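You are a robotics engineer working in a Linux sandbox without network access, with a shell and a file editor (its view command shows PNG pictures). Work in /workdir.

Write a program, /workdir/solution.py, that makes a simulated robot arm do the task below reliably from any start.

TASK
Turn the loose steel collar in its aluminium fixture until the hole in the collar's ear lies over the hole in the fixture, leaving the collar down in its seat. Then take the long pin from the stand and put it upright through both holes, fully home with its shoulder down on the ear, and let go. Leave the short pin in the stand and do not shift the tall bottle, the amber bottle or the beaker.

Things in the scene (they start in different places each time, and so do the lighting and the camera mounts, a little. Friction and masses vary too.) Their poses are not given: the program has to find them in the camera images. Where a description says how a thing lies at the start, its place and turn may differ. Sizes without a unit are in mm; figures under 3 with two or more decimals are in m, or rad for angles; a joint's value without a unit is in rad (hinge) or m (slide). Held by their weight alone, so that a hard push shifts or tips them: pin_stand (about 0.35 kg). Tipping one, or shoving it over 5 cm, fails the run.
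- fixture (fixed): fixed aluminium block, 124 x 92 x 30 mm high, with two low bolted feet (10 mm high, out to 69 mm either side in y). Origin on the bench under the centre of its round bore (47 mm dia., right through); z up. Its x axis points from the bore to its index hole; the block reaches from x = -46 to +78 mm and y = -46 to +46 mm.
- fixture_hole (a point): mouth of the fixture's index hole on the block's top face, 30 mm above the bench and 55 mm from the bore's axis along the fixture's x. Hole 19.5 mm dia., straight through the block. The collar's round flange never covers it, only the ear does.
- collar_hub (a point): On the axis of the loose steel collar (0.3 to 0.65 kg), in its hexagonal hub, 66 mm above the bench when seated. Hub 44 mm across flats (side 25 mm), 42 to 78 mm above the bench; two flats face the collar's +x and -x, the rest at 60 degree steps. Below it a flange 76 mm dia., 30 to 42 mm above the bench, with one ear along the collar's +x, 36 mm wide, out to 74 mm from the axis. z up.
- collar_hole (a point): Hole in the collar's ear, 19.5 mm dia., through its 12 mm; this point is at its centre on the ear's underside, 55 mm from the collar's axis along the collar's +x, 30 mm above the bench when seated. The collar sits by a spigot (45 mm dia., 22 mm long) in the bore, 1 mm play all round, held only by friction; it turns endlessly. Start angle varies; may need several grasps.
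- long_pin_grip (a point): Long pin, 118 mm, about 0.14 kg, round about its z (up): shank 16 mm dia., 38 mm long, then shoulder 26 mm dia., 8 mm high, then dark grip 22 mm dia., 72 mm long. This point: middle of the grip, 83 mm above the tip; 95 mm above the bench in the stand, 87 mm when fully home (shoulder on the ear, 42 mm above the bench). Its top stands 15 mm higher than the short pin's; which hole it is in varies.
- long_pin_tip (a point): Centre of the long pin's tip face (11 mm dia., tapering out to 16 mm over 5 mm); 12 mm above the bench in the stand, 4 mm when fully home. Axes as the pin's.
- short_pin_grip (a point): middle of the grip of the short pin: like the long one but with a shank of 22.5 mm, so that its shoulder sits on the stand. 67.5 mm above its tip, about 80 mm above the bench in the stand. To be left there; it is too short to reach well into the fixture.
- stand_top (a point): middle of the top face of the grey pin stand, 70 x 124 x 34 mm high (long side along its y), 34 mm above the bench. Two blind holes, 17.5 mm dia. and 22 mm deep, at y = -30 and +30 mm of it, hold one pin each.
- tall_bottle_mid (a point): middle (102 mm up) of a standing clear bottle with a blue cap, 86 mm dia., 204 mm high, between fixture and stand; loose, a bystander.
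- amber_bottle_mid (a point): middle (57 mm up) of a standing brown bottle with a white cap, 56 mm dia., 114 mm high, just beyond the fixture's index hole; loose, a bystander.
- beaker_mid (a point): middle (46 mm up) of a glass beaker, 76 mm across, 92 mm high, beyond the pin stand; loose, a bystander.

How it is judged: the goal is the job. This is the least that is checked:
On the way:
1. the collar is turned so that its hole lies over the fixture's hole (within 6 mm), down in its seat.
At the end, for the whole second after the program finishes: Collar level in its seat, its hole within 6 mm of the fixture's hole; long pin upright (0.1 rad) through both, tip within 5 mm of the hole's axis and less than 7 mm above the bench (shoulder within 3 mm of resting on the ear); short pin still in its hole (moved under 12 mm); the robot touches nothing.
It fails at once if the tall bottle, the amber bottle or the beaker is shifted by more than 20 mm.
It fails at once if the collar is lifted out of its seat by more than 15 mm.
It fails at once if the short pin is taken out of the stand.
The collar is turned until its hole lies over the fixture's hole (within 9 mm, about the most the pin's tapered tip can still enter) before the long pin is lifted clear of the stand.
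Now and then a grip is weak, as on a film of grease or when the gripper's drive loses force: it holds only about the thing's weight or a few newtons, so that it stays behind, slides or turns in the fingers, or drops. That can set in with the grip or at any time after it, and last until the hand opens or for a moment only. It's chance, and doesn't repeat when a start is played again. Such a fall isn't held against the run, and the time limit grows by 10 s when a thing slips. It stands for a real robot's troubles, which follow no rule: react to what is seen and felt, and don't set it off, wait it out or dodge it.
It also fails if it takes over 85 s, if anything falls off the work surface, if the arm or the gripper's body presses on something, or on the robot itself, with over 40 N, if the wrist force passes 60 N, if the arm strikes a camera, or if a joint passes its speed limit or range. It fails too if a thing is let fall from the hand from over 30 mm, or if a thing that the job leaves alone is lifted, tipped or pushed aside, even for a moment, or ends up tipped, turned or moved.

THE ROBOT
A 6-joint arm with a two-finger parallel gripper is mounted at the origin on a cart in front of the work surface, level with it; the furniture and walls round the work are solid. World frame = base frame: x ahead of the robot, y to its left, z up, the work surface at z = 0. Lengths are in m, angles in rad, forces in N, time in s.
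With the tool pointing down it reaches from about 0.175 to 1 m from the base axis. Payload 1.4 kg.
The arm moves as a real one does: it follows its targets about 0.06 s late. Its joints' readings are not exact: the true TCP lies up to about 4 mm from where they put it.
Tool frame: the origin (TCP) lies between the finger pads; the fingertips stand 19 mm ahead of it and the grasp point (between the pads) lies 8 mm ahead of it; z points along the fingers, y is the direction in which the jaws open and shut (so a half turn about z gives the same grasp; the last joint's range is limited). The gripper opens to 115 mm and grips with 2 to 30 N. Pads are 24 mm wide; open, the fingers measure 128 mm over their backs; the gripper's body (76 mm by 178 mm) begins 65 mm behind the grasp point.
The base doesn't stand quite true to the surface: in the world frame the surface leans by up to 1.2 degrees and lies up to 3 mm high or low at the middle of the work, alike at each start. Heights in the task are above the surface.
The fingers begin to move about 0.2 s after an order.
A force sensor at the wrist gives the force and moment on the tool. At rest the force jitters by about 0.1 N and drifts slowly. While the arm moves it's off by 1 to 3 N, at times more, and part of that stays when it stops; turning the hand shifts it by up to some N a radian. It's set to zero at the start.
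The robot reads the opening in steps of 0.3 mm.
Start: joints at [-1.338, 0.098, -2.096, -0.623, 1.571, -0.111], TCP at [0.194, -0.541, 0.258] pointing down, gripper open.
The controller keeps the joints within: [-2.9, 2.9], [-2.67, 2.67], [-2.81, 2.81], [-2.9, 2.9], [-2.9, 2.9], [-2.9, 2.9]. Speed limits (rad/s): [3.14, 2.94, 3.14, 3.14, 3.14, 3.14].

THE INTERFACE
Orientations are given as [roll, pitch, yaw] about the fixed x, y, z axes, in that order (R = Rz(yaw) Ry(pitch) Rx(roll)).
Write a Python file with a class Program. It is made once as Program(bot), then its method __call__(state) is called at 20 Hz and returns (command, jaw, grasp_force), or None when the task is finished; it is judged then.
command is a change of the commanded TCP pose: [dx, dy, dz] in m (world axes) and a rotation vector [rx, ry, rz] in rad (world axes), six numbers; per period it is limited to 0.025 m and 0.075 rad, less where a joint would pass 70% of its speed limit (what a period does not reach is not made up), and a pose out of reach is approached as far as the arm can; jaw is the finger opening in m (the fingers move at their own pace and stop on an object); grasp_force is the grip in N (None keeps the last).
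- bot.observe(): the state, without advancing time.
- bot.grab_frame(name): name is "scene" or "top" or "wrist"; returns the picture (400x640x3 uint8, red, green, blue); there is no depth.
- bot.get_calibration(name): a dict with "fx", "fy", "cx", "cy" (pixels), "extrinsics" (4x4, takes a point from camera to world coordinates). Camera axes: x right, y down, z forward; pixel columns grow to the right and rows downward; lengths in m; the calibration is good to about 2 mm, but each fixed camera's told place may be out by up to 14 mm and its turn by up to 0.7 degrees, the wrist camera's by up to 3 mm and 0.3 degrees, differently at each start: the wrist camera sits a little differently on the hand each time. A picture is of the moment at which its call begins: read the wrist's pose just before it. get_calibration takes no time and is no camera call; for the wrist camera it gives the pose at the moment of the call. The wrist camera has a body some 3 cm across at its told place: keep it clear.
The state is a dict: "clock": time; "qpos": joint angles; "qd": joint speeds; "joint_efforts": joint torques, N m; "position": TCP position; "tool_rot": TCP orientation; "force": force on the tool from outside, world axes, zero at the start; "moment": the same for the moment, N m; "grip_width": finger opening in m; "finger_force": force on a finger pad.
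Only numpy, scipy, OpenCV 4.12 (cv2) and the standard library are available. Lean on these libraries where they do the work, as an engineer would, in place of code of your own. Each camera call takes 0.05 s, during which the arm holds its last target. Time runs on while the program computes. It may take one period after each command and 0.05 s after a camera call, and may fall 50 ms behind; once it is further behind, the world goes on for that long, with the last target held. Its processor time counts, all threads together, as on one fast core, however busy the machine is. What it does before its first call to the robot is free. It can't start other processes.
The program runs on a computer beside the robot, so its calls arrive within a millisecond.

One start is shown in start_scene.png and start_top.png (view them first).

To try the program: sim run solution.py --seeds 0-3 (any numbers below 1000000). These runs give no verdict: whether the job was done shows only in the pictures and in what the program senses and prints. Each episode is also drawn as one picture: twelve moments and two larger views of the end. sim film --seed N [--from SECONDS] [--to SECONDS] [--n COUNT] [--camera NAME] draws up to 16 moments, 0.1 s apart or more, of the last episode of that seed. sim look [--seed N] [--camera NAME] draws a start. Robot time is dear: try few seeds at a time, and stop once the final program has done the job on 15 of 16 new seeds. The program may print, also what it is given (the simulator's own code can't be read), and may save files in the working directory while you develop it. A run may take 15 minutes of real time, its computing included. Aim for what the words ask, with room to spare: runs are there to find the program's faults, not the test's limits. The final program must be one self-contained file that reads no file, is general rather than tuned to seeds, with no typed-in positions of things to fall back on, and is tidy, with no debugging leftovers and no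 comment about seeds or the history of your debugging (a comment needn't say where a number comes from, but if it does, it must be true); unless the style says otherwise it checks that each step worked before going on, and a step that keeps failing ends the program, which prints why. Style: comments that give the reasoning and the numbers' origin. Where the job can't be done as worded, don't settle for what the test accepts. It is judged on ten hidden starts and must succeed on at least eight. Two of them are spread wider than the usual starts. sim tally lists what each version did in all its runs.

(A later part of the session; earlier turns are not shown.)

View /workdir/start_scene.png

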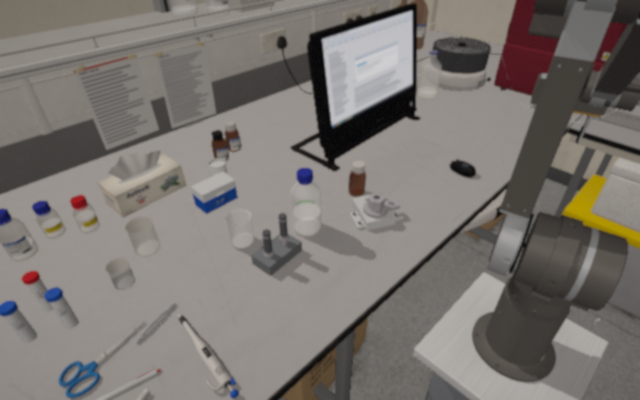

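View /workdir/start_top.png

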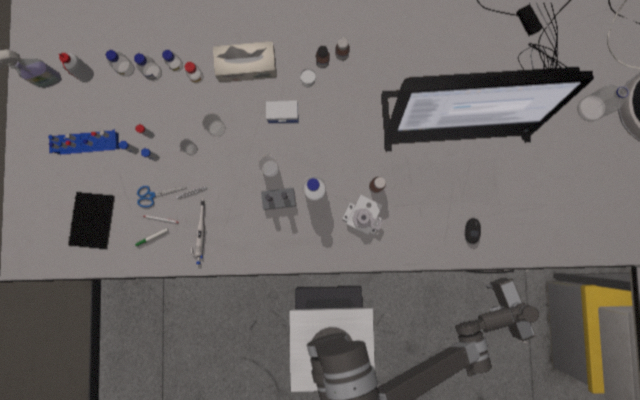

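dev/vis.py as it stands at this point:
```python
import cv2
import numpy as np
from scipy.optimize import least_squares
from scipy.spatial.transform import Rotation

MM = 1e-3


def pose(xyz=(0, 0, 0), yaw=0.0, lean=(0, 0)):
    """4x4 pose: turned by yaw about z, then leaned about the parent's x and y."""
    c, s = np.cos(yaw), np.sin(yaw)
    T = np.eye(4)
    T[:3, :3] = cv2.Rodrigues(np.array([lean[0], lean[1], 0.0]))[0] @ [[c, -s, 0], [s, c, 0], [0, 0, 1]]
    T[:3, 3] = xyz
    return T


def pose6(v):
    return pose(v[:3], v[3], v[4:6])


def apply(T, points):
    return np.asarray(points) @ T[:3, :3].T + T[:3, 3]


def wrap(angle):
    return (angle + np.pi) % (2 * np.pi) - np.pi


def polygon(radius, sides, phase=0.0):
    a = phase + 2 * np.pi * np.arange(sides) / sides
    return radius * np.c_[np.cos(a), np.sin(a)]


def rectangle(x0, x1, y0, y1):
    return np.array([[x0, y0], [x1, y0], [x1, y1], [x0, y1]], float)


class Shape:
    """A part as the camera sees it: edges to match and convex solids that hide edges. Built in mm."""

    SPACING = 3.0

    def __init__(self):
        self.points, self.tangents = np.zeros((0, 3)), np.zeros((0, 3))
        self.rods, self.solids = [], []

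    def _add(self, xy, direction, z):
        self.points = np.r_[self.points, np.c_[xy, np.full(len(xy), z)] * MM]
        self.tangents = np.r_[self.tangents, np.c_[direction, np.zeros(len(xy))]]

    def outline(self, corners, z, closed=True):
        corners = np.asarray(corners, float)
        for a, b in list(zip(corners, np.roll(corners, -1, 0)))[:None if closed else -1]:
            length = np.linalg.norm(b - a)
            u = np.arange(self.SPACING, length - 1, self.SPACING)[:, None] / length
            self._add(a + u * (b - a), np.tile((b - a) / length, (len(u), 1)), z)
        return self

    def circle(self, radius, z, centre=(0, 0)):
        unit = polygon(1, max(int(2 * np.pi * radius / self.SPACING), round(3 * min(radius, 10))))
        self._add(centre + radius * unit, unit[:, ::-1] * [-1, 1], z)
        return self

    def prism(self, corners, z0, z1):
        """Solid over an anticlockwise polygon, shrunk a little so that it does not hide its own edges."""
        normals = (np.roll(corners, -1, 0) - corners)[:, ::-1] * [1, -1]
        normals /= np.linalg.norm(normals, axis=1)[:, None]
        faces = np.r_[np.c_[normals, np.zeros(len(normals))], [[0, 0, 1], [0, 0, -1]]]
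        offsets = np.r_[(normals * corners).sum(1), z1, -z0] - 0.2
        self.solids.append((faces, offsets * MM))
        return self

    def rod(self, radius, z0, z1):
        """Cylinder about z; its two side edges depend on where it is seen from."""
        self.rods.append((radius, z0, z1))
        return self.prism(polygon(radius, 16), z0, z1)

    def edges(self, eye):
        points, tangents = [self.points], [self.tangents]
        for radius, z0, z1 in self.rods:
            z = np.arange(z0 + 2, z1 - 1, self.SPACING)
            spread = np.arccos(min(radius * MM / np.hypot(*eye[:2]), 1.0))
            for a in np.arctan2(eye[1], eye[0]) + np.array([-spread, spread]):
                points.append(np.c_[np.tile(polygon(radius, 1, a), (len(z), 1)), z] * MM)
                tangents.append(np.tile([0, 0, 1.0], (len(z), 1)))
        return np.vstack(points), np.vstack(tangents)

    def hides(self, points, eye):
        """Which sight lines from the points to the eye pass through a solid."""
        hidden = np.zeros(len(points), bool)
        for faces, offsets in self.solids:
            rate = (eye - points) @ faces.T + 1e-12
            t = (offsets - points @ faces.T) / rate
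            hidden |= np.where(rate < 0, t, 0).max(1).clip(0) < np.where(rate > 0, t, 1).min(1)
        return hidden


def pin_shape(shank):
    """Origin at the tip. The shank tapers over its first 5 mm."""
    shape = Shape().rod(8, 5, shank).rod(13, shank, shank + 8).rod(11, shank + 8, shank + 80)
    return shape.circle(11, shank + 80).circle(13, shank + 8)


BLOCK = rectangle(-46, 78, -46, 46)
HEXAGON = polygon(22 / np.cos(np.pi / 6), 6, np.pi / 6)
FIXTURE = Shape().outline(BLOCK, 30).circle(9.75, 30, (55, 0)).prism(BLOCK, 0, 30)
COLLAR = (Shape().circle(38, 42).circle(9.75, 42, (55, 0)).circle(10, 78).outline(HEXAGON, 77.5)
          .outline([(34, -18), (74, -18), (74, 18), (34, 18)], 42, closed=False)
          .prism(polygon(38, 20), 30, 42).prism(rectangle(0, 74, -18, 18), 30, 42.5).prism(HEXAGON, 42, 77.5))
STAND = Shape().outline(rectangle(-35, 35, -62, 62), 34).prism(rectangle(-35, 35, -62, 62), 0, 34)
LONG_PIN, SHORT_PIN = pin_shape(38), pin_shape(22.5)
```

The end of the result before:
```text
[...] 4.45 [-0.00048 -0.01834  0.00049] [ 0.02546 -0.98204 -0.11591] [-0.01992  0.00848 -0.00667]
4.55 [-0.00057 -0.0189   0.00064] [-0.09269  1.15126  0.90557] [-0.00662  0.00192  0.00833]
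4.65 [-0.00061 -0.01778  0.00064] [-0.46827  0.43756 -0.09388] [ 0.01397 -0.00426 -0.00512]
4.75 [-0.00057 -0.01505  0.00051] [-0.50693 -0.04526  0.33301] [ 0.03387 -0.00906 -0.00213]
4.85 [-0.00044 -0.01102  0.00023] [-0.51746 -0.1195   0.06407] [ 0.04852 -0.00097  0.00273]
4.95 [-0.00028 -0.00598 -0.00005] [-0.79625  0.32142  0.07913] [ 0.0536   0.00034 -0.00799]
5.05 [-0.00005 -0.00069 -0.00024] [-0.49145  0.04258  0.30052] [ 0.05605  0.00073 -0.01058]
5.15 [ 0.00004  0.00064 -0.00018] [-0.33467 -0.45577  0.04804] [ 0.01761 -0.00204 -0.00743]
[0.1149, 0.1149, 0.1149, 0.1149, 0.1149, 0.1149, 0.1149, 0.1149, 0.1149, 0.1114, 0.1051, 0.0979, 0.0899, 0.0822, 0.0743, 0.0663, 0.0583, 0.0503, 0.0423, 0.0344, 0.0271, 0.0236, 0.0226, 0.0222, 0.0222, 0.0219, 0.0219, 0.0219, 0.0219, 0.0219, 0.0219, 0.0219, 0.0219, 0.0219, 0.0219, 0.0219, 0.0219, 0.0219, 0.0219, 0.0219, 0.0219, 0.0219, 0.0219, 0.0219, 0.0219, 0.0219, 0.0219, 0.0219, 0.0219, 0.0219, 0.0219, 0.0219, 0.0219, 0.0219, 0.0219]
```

```bash
cd /workdir; cat >> dev/vis.py <<'E'


class View:
    """One wrist picture with the pose it was taken from."""

    def __init__(self, image, calibration, state):
        self.image = image
        self.smooth = cv2.GaussianBlur(image.astype(np.float32), (0, 0), 0.6)
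        self.K = np.array([[calibration["fx"], 0, calibration["cx"]],
                           [0, calibration["fy"], calibration["cy"]], [0, 0, 1]])
        self.tool = tool_pose(state)
        self.mount = np.linalg.inv(self.tool) @ calibration["extrinsics"]
        # Pixels that show the scene: not the border, the gripper's body or a finger (drawn generously).
        self.free = np.zeros(image.shape[:2], np.uint8)
        self.free[4:-50, 4:-4] = 1
        inner = state["grip_width"] / 2 / MM - 2
        for side in (-1, 1):
            corners = [(x * wide, side * (inner + y), z) for x in (-1, 1)
                       for wide, z, back in ((12, 22, 11), (18, -55, 20)) for y in (0, back)]
            pixels = self.project(apply(np.linalg.inv(self.mount), np.array(corners) * MM))
            cv2.fillConvexPoly(self.free, cv2.convexHull(pixels.astype(np.int32)), 0)

    def camera(self, error):
        """Camera pose in the world, given the mount's error in the tool frame."""
        T = pose6(error)
        T[:3, 3] += self.mount[:3, 3] - T[:3, :3] @ self.mount[:3, 3]
        return self.tool @ T @ self.mount

    def project(self, points):
        p = points @ self.K.T
        return p[:, :2] / np.maximum(p[:, 2:], 1e-3)

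    def sample(self, picture, pixels):
        pixels = pixels.astype(np.float32)
        return cv2.remap(picture, pixels[..., 0], pixels[..., 1], cv2.INTER_LINEAR)

    def edge_offsets(self, pixels, normals, reach):
        """Distance along each normal to the likeliest edge within reach (pixels); NaN where there is none."""
        steps = np.arange(-reach - 1, reach + 1.01, 0.5)
        line = pixels[:, None] + steps[None, :, None] * normals[:, None]
        along = (normals[:, ::-1] * [-1, 1])[:, None]
        left, middle, right = (self.sample(self.smooth, line + k * along) for k in (-1.2, 0, 1.2))
        mean = (left + middle + right) / 3
        across = np.linalg.norm(mean[:, 2:] - mean[:, :-2], axis=2)
        sideways = np.linalg.norm(right - left, axis=2)[:, 1:-1] / 2.4
        before, here, after = across[:, :-2], across[:, 1:-1], across[:, 2:]
        steps = steps[2:-2]
        # An edge is a peak of slope above the sensor noise that runs the way the model's edge does.
        peak = (here >= before) & (here > after) & (here > 3.0) & (sideways[:, 1:-1] < 0.5 * here)
        merit = peak * here / (here + 8) * np.exp(-0.5 * (steps / (0.7 * reach)) ** 2)
        best = np.arange(len(pixels)), merit.argmax(1)
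        curve = np.minimum(before[best] - 2 * here[best] + after[best], -1e-6)
        offsets = steps[best[1]] + 0.25 * (before[best] - after[best]) / curve
        return np.where(peak[best], offsets, np.nan)

    def edge_field(self, error, height, origin, size):
        """Edge directions on the plane at that height, as a map with cells of CELL: cos and sin of twice the
        angle (so light-dark equals dark-light), with the strength saturated so that faint edges count too."""
        world = np.linalg.inv(self.camera(error))
        H = self.K @ np.c_[world[:3, :2] * CELL, apply(world, [*origin, height])]
        flags = cv2.INTER_LINEAR | cv2.WARP_INVERSE_MAP
        flat = cv2.warpPerspective(self.smooth, H, size, flags=flags, borderMode=cv2.BORDER_REPLICATE)
        gx, gy = (cv2.Scharr(flat, cv2.CV_32F, *d, scale=1 / 32) for d in ((1, 0), (0, 1)))
        total = np.ones((1, 3), np.float32)
        weight = cv2.warpPerspective(self.free, H, size, flags=flags) / (cv2.transform(gx * gx + gy * gy, total) + 12)
        field = np.dstack([cv2.transform(gx * gx - gy * gy, total), cv2.transform(2 * gx * gy, total)])
        return cv2.GaussianBlur(field * weight[..., None], (0, 0), 0.6)


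def tool_pose(state):
    T = np.eye(4)
    T[:3, :3] = Rotation.from_euler("xyz", state["tool_rot"]).as_matrix()
    T[:3, 3] = state["position"]
    return T


CELL = 2.5 * MM


def search(view, error, layers, yaws, count, half=0.42):
    """Best placements (score, x, y, yaw) of a set of level edges in one view, by template matching.
    layers: (weight, shape), each shape's edges at one height."""
    origin = view.camera(error)[:2, 3] - [0.8 * half, half]
    size = int(1.6 * half / CELL), int(2 * half / CELL)
    maps, best, best_yaw, fixed = {}, None, None, 0
    radius = int(max(np.linalg.norm(s.points[:, :2], axis=1).max() for _, s in layers) / CELL) + 2
    def response(weight, shape, yaw):
        z = shape.points[0, 2]
        if z not in maps:
            maps[z] = view.edge_field(error, z, origin, size)
        cells = np.rint(apply(pose(yaw=yaw), shape.points)[:, :2] / CELL).astype(int) + radius
        angle = 2 * (np.arctan2(shape.tangents[:, 1], shape.tangents[:, 0]) + yaw)
        out = np.zeros((size[1] - 2 * radius, size[0] - 2 * radius), np.float32)
        template = np.zeros((2 * radius + 1, 2 * radius + 1, 2), np.float32)
        np.add.at(template, (cells[:, 1], cells[:, 0]), -np.c_[np.cos(angle), np.sin(angle)] * weight / len(cells))
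        return cv2.matchTemplate(maps[z], template, cv2.TM_CCORR)
    scores = np.array([sum(response(w, s, yaw) for w, s in layers) for yaw in yaws])
    best, which = scores.max(0), scores.argmax(0)
    found = []
    for _ in range(count):
        _, score, _, (i, j) = cv2.minMaxLoc(best)
        found.append((score, *(origin + (np.array([i, j]) + radius) * CELL), yaws[which[j, i]]))
        cv2.circle(best, (i, j), 8, -1, -1)
    return found
E
cat > dev/t2.py <<'E'
import pickle,glob,sys,time
sys.path.insert(0,'dev')
from vis import *
cv2.setNumThreads(1)
np.set_printoptions(precision=3,suppress=True,linewidth=200)
sh,log=pickle.load(open(glob.glob('data/a_*')[0],'rb'))
V=[View(im,c,st) for n,st,c,im in sh if n=='wrist'][1:]
e=np.zeros(6)
for v in V[:3]:
    t=time.process_time()
    print(np.array(search(v,e,[(.5,Shape().circle(10,78)),(.5,Shape().circle(38,42))],[0],4)))
    print(np.array(search(v,e,[(1,Shape().circle(11,131))],[0],4)))
    print(time.process_time()-t)
    print(np.array(search(v,e,[(1,Shape().outline(BLOCK,30).circle(9.75,30,(55,0)))],np.arange(0,6.28,.1),4)))
    print(np.array(search(v,e,[(1,STAND)],np.arange(0,3.14,.1),4)))
    print(time.process_time()-t)
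out=[]
for v,z in ((V[6],.078),(V[6],.03),(V[6],.01),(V[5],.01)):
    W=np.linalg.inv(v.camera(e));H=v.K@np.c_[W[:3,:2]*.00025,apply(W,[.46,-.17,z])]
    out.append(cv2.warpPerspective(v.image[:,:,::-1],H,(800,800),flags=cv2.INTER_CUBIC|cv2.WARP_INVERSE_MAP))
cv2.imwrite('dev/m.png',np.vstack([np.hstack(out[:2]),np.hstack(out[2:])]))
E
python3 dev/t2.py
```

View /workdir/dev/m.png

```text
[[ 0.665  0.561 -0.117  0.   ]
 [ 0.454  0.436 -0.539  0.   ]
 [ 0.439  0.611 -0.129  0.   ]
 [ 0.353  0.481  0.056  0.   ]]
[[ 0.777  0.561 -0.129  0.   ]
 [ 0.68   0.534 -0.102  0.   ]
 [ 0.648  0.449 -0.497  0.   ]
 [ 0.513  0.604 -0.142  0.   ]]
0.052340769000000176
[[ 0.641  0.561 -0.117  0.   ]
 [ 0.531  0.594 -0.117  3.2  ]
 [ 0.368  0.619 -0.114  3.   ]
 [ 0.337  0.596 -0.084  4.7  ]]
[[ 0.576  0.579 -0.127  1.6  ]
 [ 0.437  0.476  0.113  0.2  ]
 [ 0.428  0.579 -0.094  1.6  ]
 [ 0.42   0.551 -0.102  0.   ]]
0.6621907950000001
[[ 0.734  0.563 -0.117  0.   ]
 [ 0.517  0.611 -0.105  0.   ]
 [ 0.398  0.533 -0.067  0.   ]
 [ 0.351  0.658  0.285  0.   ]]
[[ 0.824  0.561 -0.105  0.   ]
 [ 0.755  0.536 -0.062  0.   ]
 [ 0.549  0.603 -0.097  0.   ]
 [ 0.529  0.568  0.153  0.   ]]
0.04840139100000007
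[[ 0.646  0.563 -0.117  0.   ]
 [ 0.489  0.596 -0.115  3.1  ]
 [ 0.484  0.568  0.175  2.1  ]
 [ 0.436  0.553  0.203  5.2  ]]
[[ 0.526  0.553  0.185  0.5  ]
 [ 0.45   0.578 -0.127  1.6  ]
 [ 0.448  0.651  0.268  2.7  ]
 [ 0.435  0.578 -0.105  1.6  ]]
0.6123852839999999
[[ 0.683  0.564 -0.117  0.   ]
 [ 0.536  0.611 -0.085  0.   ]
 [ 0.485  0.541  0.215  0.   ]
 [ 0.4    0.534 -0.05   0.   ]]
[[ 0.847  0.561 -0.08   0.   ]
 [ 0.756  0.544  0.213  0.   ]
 [ 0.756  0.536 -0.02   0.   ]
 [ 0.613  0.571  0.16   0.   ]]
0.04653308199999984
[[ 0.63   0.564 -0.115  0.   ]
 [ 0.476  0.559  0.205  5.2  ]
 [ 0.457  0.574  0.178  2.1  ]
 [ 0.447  0.596 -0.115  3.2  ]]
[[ 0.684  0.556  0.188  0.5  ]
 [ 0.515  0.434  0.533  1.6  ]
 [ 0.499  0.411  0.53   1.7  ]
 [ 0.48   0.579 -0.102  1.6  ]]
0.6590486159999998
```

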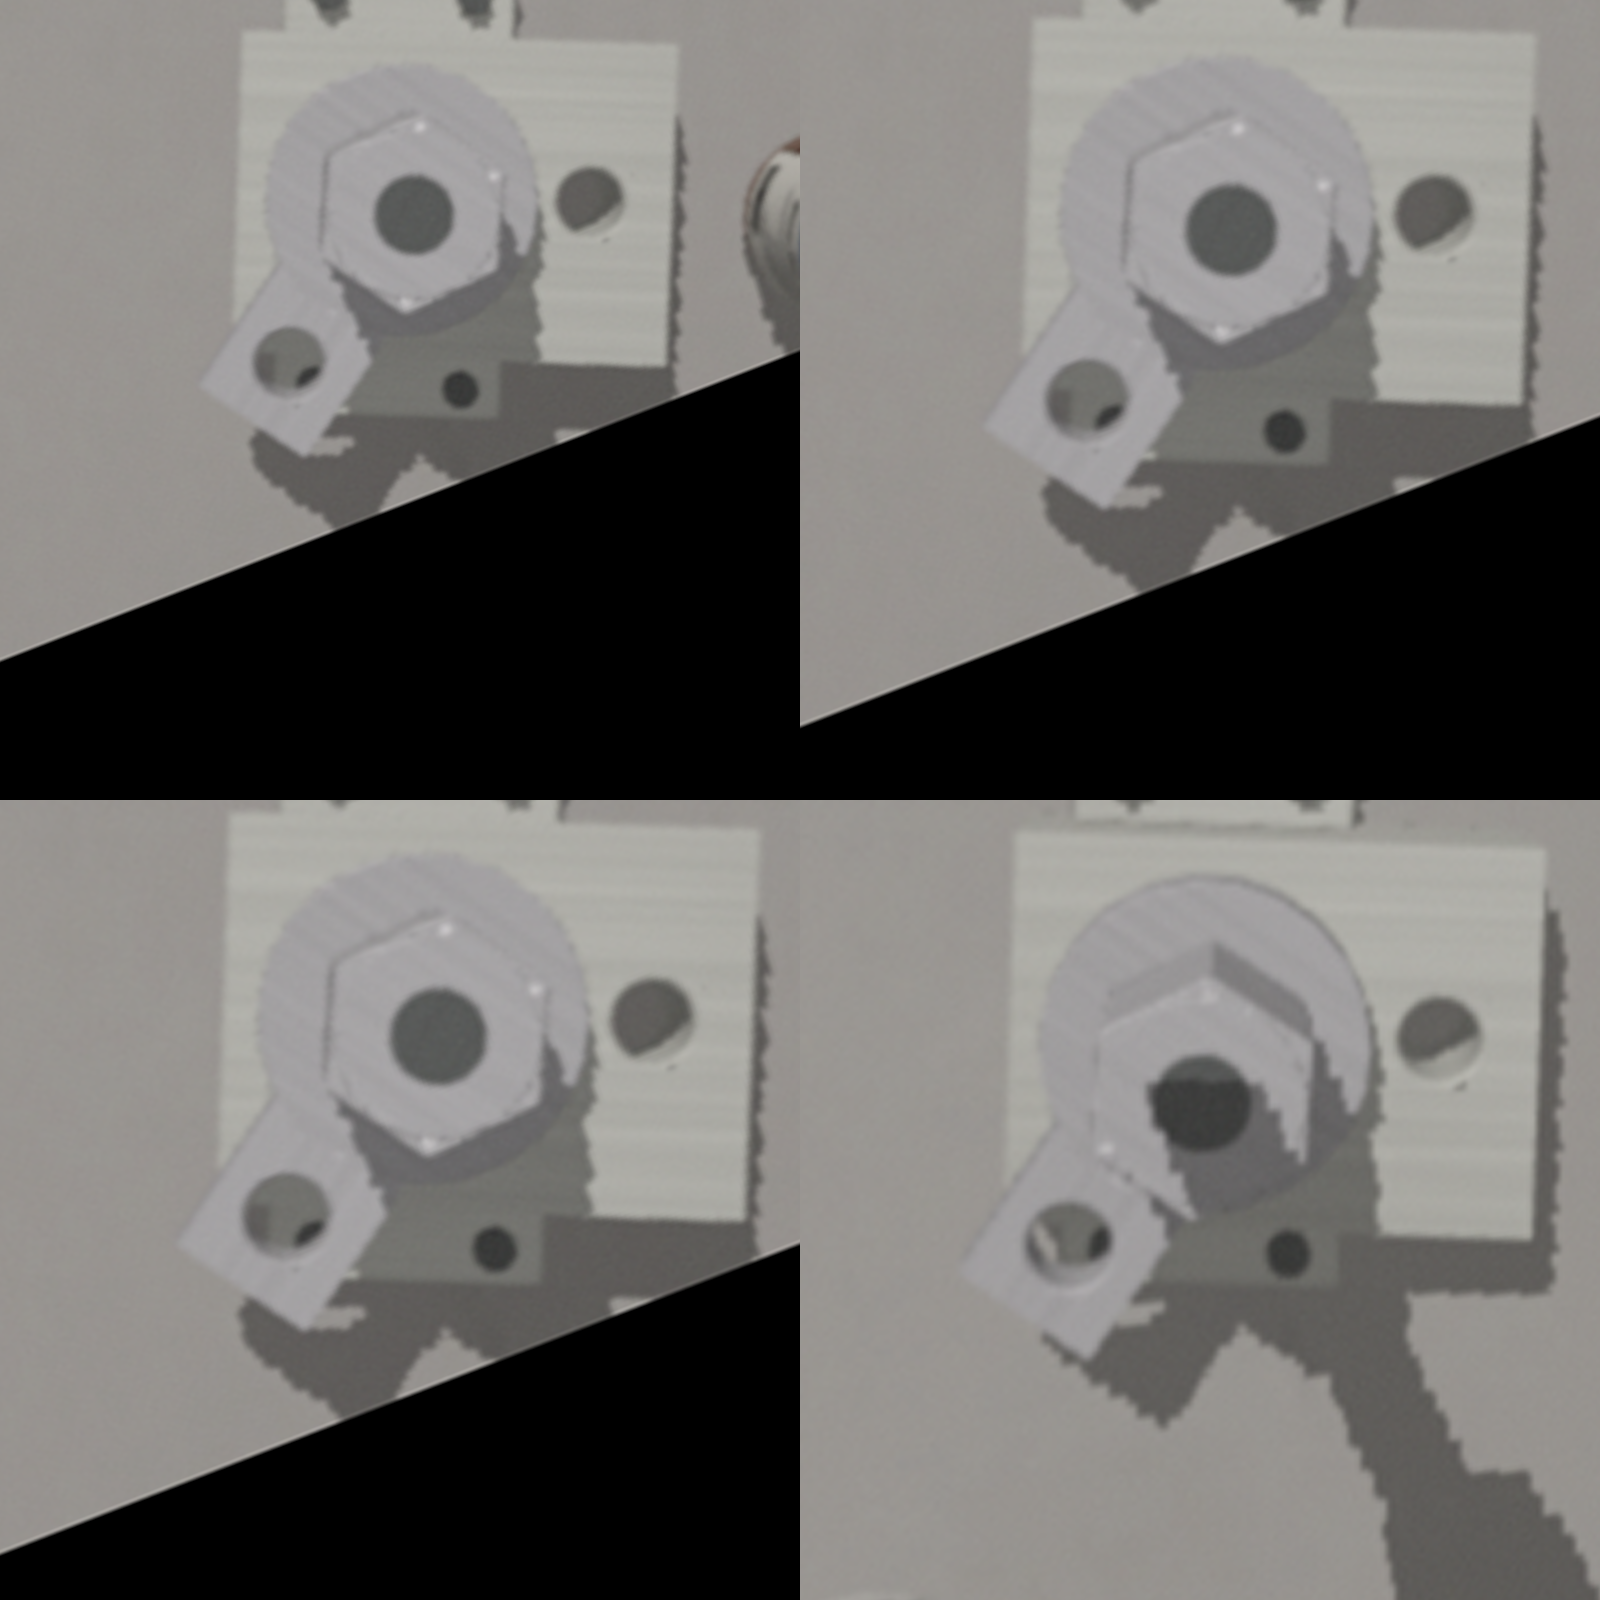

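```bash
cd /workdir; python3 - <<'E'
s=open('dev/vis.py').read()
head=s[:s.index('    def edge_field(')]
head=head.replace('''FIXTURE = Shape().outline(BLOCK, 30).circle(9.75, 30, (55, 0)).prism(BLOCK, 0, 30)
''','''FIXTURE = (Shape().outline(BLOCK, 30).circle(9.75, 30, (55, 0)).prism(BLOCK, 0, 30)
           .outline([(-34, 46), (-34, 69), (34, 69), (34, 46)], 10, closed=False)
           .outline([(-34, -46), (-34, -69), (34, -69), (34, -46)], 10, closed=False))
''')
open('solution.py','w').write(head+'''
def tool_pose(state):
    T = np.eye(4)
    T[:3, :3] = Rotation.from_euler("xyz", state["tool_rot"]).as_matrix()
    T[:3, 3] = state["position"]
    return T


class EdgeMap:
    """Edge directions seen on planes parallel to a frame's xy plane, averaged over views. Edges that truly lie
    at a plane's height coincide there; shadows and things at other heights smear out."""

    def __init__(self, views, mount_error, frame, half_size, cell):
        self.views, self.mount_error, self.frame, self.cell = views, mount_error, frame, cell
        self.origin = -np.array(half_size)
        self.size = tuple(int(2 * h / cell) + 1 for h in half_size)
        self.planes = {}

    def plane(self, z):
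        """Cos and sin of twice the edge's angle (light-dark equals dark-light), saturated so faint edges count."""
        if z not in self.planes:
            total, weights = 0, 0
            add_colours = np.ones((1, 3), np.float32)
            for view in self.views:
                T = np.linalg.inv(view.camera(self.mount_error)) @ self.frame
                H = view.K @ np.c_[T[:3, :2] * self.cell, apply(T, [*self.origin, z])]
                flat, weight = (cv2.warpPerspective(picture, H, self.size, flags=cv2.INTER_LINEAR | cv2.WARP_INVERSE_MAP)
                                for picture in (view.smooth, view.trust))
                gx, gy = (cv2.Scharr(flat, cv2.CV_32F, *d, scale=1 / 32) for d in ((1, 0), (0, 1)))
                xx, yy, xy = (cv2.transform(g, add_colours) for g in (gx * gx, gy * gy, gx * gy))
                total = total + np.dstack([yy - xx, -2 * xy]) * (weight / (xx + yy + 10))[..., None]
                weights = weights + weight
            self.planes[z] = cv2.GaussianBlur(total / (weights[..., None] + 0.05), (0, 0), 0.6)
        return self.planes[z]

    def match(self, shape, yaw=0.0):
        """Mean agreement (-1 to 1) of a shape's edges, all at one height, for each cell as its origin."""
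        cells = np.rint(apply(pose(yaw=yaw), shape.points)[:, :2] / self.cell).astype(int)
        r = int(np.abs(cells).max())
        angle = 2 * (np.arctan2(shape.tangents[:, 1], shape.tangents[:, 0]) + yaw)
        template = np.zeros((2 * r + 1, 2 * r + 1, 2), np.float32)
        np.add.at(template, (cells[:, 1] + r, cells[:, 0] + r), np.c_[np.cos(angle), np.sin(angle)] / len(cells))
        padded = cv2.copyMakeBorder(self.plane(shape.points[0, 2]), r, r, r, r, cv2.BORDER_CONSTANT)
        return cv2.matchTemplate(padded, template, cv2.TM_CCORR)

    def peaks(self, scores, count):
        """The best separate placements in a stack of score maps, as (score, world position, index in the stack)."""
        scores = np.array(scores)
        best, found = scores.max(0), []
        for _ in range(count):
            _, score, _, cell = cv2.minMaxLoc(best)
            place = apply(self.frame, [*(self.origin + np.array(cell) * self.cell), 0])
            found.append((score, place, scores[:, cell[1], cell[0]].argmax()))
            cv2.circle(best, cell, int(0.04 / self.cell), -9, -1)
        return found


class Part:
    """A shape whose pose is a six-vector (x, y, z, yaw, lean x, lean y) in its parent's frame. The parent is
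    another part, the hand ("tool") or the world (None). slack: how far each number may be from its start."""

    def __init__(self, shape, parent, start, slack):
        self.shape, self.parent = shape, parent
        self.start, self.slack = np.array(start, float), np.array(slack, float)
        self.value = self.start.copy()

    def pose(self, view=None):
        if self.parent is None:
            return pose6(self.value)
        return (view.tool if self.parent == "tool" else self.parent.pose(view)) @ pose6(self.value)


def match_edges(view, mount, parts, reach):
    """For each part: its visible edge points, their normals in the picture, where the picture's edges lie along
    those normals, and how far that is from where the model puts them (NaN: no edge)."""
    camera = view.camera(mount.value)
    frames = [np.linalg.inv(part.pose(view)) for part in parts]
    eyes = [apply(T, camera[:3, 3]) for T in frames]
    for part, eye in zip(parts, eyes):
        points, tangents = part.shape.edges(eye)
        world = apply(part.pose(view), points)
        T = np.linalg.inv(camera) @ part.pose(view)
        pixels = view.project(apply(T, points))
        along = view.project(apply(T, points + tangents * MM)) - pixels
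        seen = view.sample(view.free, pixels[None])[0] > 0
        for other, frame, other_eye in zip(parts, frames, eyes):
            seen &= ~other.shape.hides(apply(frame, world), other_eye)
        if seen.any():
            normals = along[seen, ::-1] * [-1, 1] / np.linalg.norm(along[seen], axis=1)[:, None]
            offsets = view.edge_offsets(pixels[seen], normals, reach)
            yield part, points[seen], normals, (pixels[seen] * normals).sum(1) + offsets, offsets


def fit(views, mount, parts, free, reaches=(6, 4, 2.5, 2)):
    """Moves the free parts (the camera mount may be one) until the parts' edges lie on the pictures' edges.
    Returns for each part the share of its visible edge points that then have an edge within a pixel."""
    masks = [part.slack > 0 for part in free]
    splits = np.cumsum([m.sum() for m in masks])[:-1]

    def assign(x):
        for part, mask, numbers in zip(free, masks, np.split(x, splits)):
            part.value[mask] = part.start[mask] + numbers * part.slack[mask]

    def residuals(x, matches, scale):
        assign(x)
        out = []
        for view, found in zip(views, matches):
            to_camera = np.linalg.inv(view.camera(mount.value))
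            for part, points, normals, targets, _ in found:
                out.append((view.project(apply(to_camera @ part.pose(view), points)) * normals).sum(1) - targets)
        r = np.nan_to_num(np.concatenate(out + [[]])) / scale
        # Cauchy loss on the edges, because some are matched to shadows; the priors stay quadratic.
        return np.r_[np.sign(r) * np.sqrt(np.log1p(r * r)) * scale, x]

    x = np.concatenate([(p.value - p.start)[m] / p.slack[m] for p, m in zip(free, masks)])
    for reach in reaches:
        matches = [list(match_edges(view, mount, parts, reach)) for view in views]
        x = least_squares(residuals, x, args=(matches, reach / 4), max_nfev=4, x_scale="jac").x
        assign(x)
    hits = {part: [] for part in parts}
    for view in views:
        for part, _, _, _, offsets in match_edges(view, mount, parts, 2):
            hits[part].extend(np.abs(offsets) < 1)
    return [np.sum(hits[part]) / max(len(hits[part]), 20) for part in parts]


HUB_DISC, FLANGE = Shape().circle(10, 78), Shape().circle(38, 42)
BLOCK_TOP = Shape().outline(BLOCK, 30).circle(9.75, 30, (55, 0))
EAR = Shape().circle(9.75, 42, (55, 0)).outline([(34, -18), (74, -18), (74, 18), (34, 18)], 42, closed=False)
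PIN_TOPS = Shape().circle(11, 130), Shape().circle(11, 114.5)


def find_fixture(edges):
    yaws = np.radians(np.arange(0, 360, 6))
    collar = (edges.match(HUB_DISC) + edges.match(FLANGE)) / 2
    scores = [(edges.match(BLOCK_TOP, yaw) + collar) / 2 for yaw in yaws]
    return [(score, place, yaws[i]) for score, place, i in edges.peaks(scores, 2)]


def find_stand(edges):
    """The stand's outline with a pin's top over each hole; which pin is which is left to the close views."""
    yaws = np.radians(np.arange(0, 180, 6))
    long_top, short_top = (cv2.dilate(edges.match(top), None) for top in PIN_TOPS)
    scores = []
    for yaw in yaws:
        shift = np.rint(0.030 / edges.cell * np.array([np.cos(yaw), -np.sin(yaw)])).astype(int)
        pins = np.maximum(*(np.roll(long_top, s, (0, 1)) + np.roll(short_top, -s, (0, 1)) for s in (shift, -shift)))
        scores.append(0.6 * edges.match(STAND, yaw) + 0.2 * pins)
    return [(score, place, yaws[i]) for score, place, i in edges.peaks(scores, 3)]


def find_ear(views, mount, fixture):
    """The collar's angle in the fixture."""
    edges = EdgeMap(views, mount.value, fixture.pose(), (0.085, 0.085), 1.5 * MM)
    angles = np.radians(np.arange(-180, 180, 2))
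    cells = np.array([apply(pose(yaw=a), EAR.points)[:, :2] - edges.origin for a in angles]) / edges.cell
    field = cv2.remap(edges.plane(EAR.points[0, 2]), cells.astype(np.float32), None, cv2.INTER_LINEAR)
    double = 2 * (np.arctan2(EAR.tangents[:, 1], EAR.tangents[:, 0]) + angles[:, None])
    return angles[(field[..., 0] * np.cos(double) + field[..., 1] * np.sin(double)).sum(1).argmax()]
''')
s=open('solution.py').read()
s=s.replace('''cv2.convexHull(pixels.astype(np.int32)), 0)
''','''cv2.convexHull(pixels.astype(np.int32)), 0)
        # An error in a plane's height shifts slanted sight lines most, so the picture's sides count less.
        slant = (np.arange(image.shape[1]) - calibration["cx"]) / calibration["fx"]
        self.trust = (self.free * np.exp(-3 * slant ** 2)).astype(np.float32)
''')
open('solution.py','w').write(s)
E
cat > dev/util.py <<'E'
import sys; sys.path.insert(0,'/workdir')
from solution import *
import pickle,glob,time
cv2.setNumThreads(1)
np.set_printoptions(precision=4,suppress=True,linewidth=200)
def draw(view,mount,parts,f=3,w=300):
    im=cv2.resize(view.image[:,:,::-1],None,fx=f,fy=f,interpolation=cv2.INTER_CUBIC); allp=[]
    for part,pts,n,t,off in match_edges(view,mount,parts,2):
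        px=view.project(apply(np.linalg.inv(view.camera(mount.value))@part.pose(view),pts)); allp.append(px)
        for p,o in zip(px,off): cv2.circle(im,tuple(np.rint((p+.5)*f-.5).astype(int)),1,(0,255,0) if abs(o)<1 else (0,0,255),-1)
    c=(np.vstack(allp).mean(0)+.5)*f if allp else (900,600)
    return cv2.getRectSubPix(im,(2*w,2*w),tuple(map(float,c)))
def sheet(ims,n=3,path='dev/m.png'):
    ims=list(ims)
    while len(ims)%n: ims.append(ims[0]*0)
    cv2.imwrite(path,np.vstack([np.hstack(ims[i:i+n]) for i in range(0,len(ims),n)]))
E
cat > dev/t3.py <<'E'
from util import *
sh,log=pickle.load(open(glob.glob('data/a_*')[0],'rb'))
V=[View(im,c,st) for n,st,c,im in sh if n=='wrist'][1:]
mount=Part(None,None,np.zeros(6),[.002]*3+[.004]*3)
t=time.process_time()
E=EdgeMap(V[:3],mount.value,pose((.53,0,0)),(.28,.55),.0025)
F=find_fixture(E);S=find_stand(E);print(F,S,time.process_time()-t)
fx=Part(FIXTURE,None,[*F[0][1],F[0][2],0,0],[.02,.02,.01,.2,.02,.02])
co=Part(COLLAR,fx,[0,0,0,0,0,0],[.001,.001,0,.3,0,0])
co.start[3]=co.value[3]=find_ear(V[5:8],mount,fx);print(co.value)
t=time.process_time()
print(fit(V[5:8],mount,[fx,co],[fx,co,mount]),fx.value,co.value,mount.value,time.process_time()-t)
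ims=[draw(v,mount,[fx,co]) for v in V[5:8]]
for side in (1,-1):
    st=Part(STAND,None,[*S[0][1],S[0][2],*fx.value[4:]],[.02,.02,.01,.2,.005,.005])
    a=Part(LONG_PIN,st,[0,side*.03,.012,0,0,0],[.0005,.0005,0,0,.01,.01]);b=Part(SHORT_PIN,st,[0,-side*.03,.012,0,0,0],a.slack)
    print(fit(V[3:5],mount,[st,a,b],[st,a,b]),st.value,a.value,b.value)
    ims+=[draw(v,mount,[st,a,b]) for v in V[3:5]]
sheet(ims)
E
python3 dev/t3.py
```

View /workdir/dev/m.png

```text
[(0.6534082889556885, array([ 0.5625, -0.1175,  0.    ]), np.float64(0.0)), (0.2496120035648346, array([0.5425, 0.215 , 0.    ]), np.float64(5.340707511102648))] [(0.571862518787384, array([0.555, 0.185, 0.   ]), np.float64(0.5235987755982988)), (0.35609570145606995, array([ 0.58  , -0.1275,  0.    ]), np.float64(1.5707963267948966)), (0.2843192219734192, array([ 0.61  , -0.0975,  0.    ]), np.float64(0.0))] 0.9426885469999997
[0.     0.     0.     2.1642 0.     0.    ]
[np.float64(0.8929133858267716), np.float64(0.8429906542056075)] [ 0.5624 -0.118   0.0035  0.0312 -0.0262 -0.0018] [-0.0001  0.0001  0.      2.1259  0.      0.    ] [ 0.0006 -0.0012  0.0001  0.0004 -0.001  -0.0002] 0.44267558100000004
[np.float64(0.9030837004405287), np.float64(0.4696969696969697), np.float64(0.6415094339622641)] [ 0.5572  0.1861 -0.0027  0.4887 -0.0214 -0.0001] [-0.0002  0.0298  0.012   0.      0.0117 -0.0018] [-0.0003 -0.0307  0.012   0.      0.016  -0.0047]
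[np.float64(0.915929203539823), np.float64(0.7916666666666666), np.float64(0.7171717171717171)] [ 0.5571  0.1861 -0.0032  0.4891 -0.0236 -0.0008] [-0.     -0.0301  0.012   0.     -0.0026  0.0007] [-0.      0.0301  0.012   0.      0.0162 -0.0031]
```

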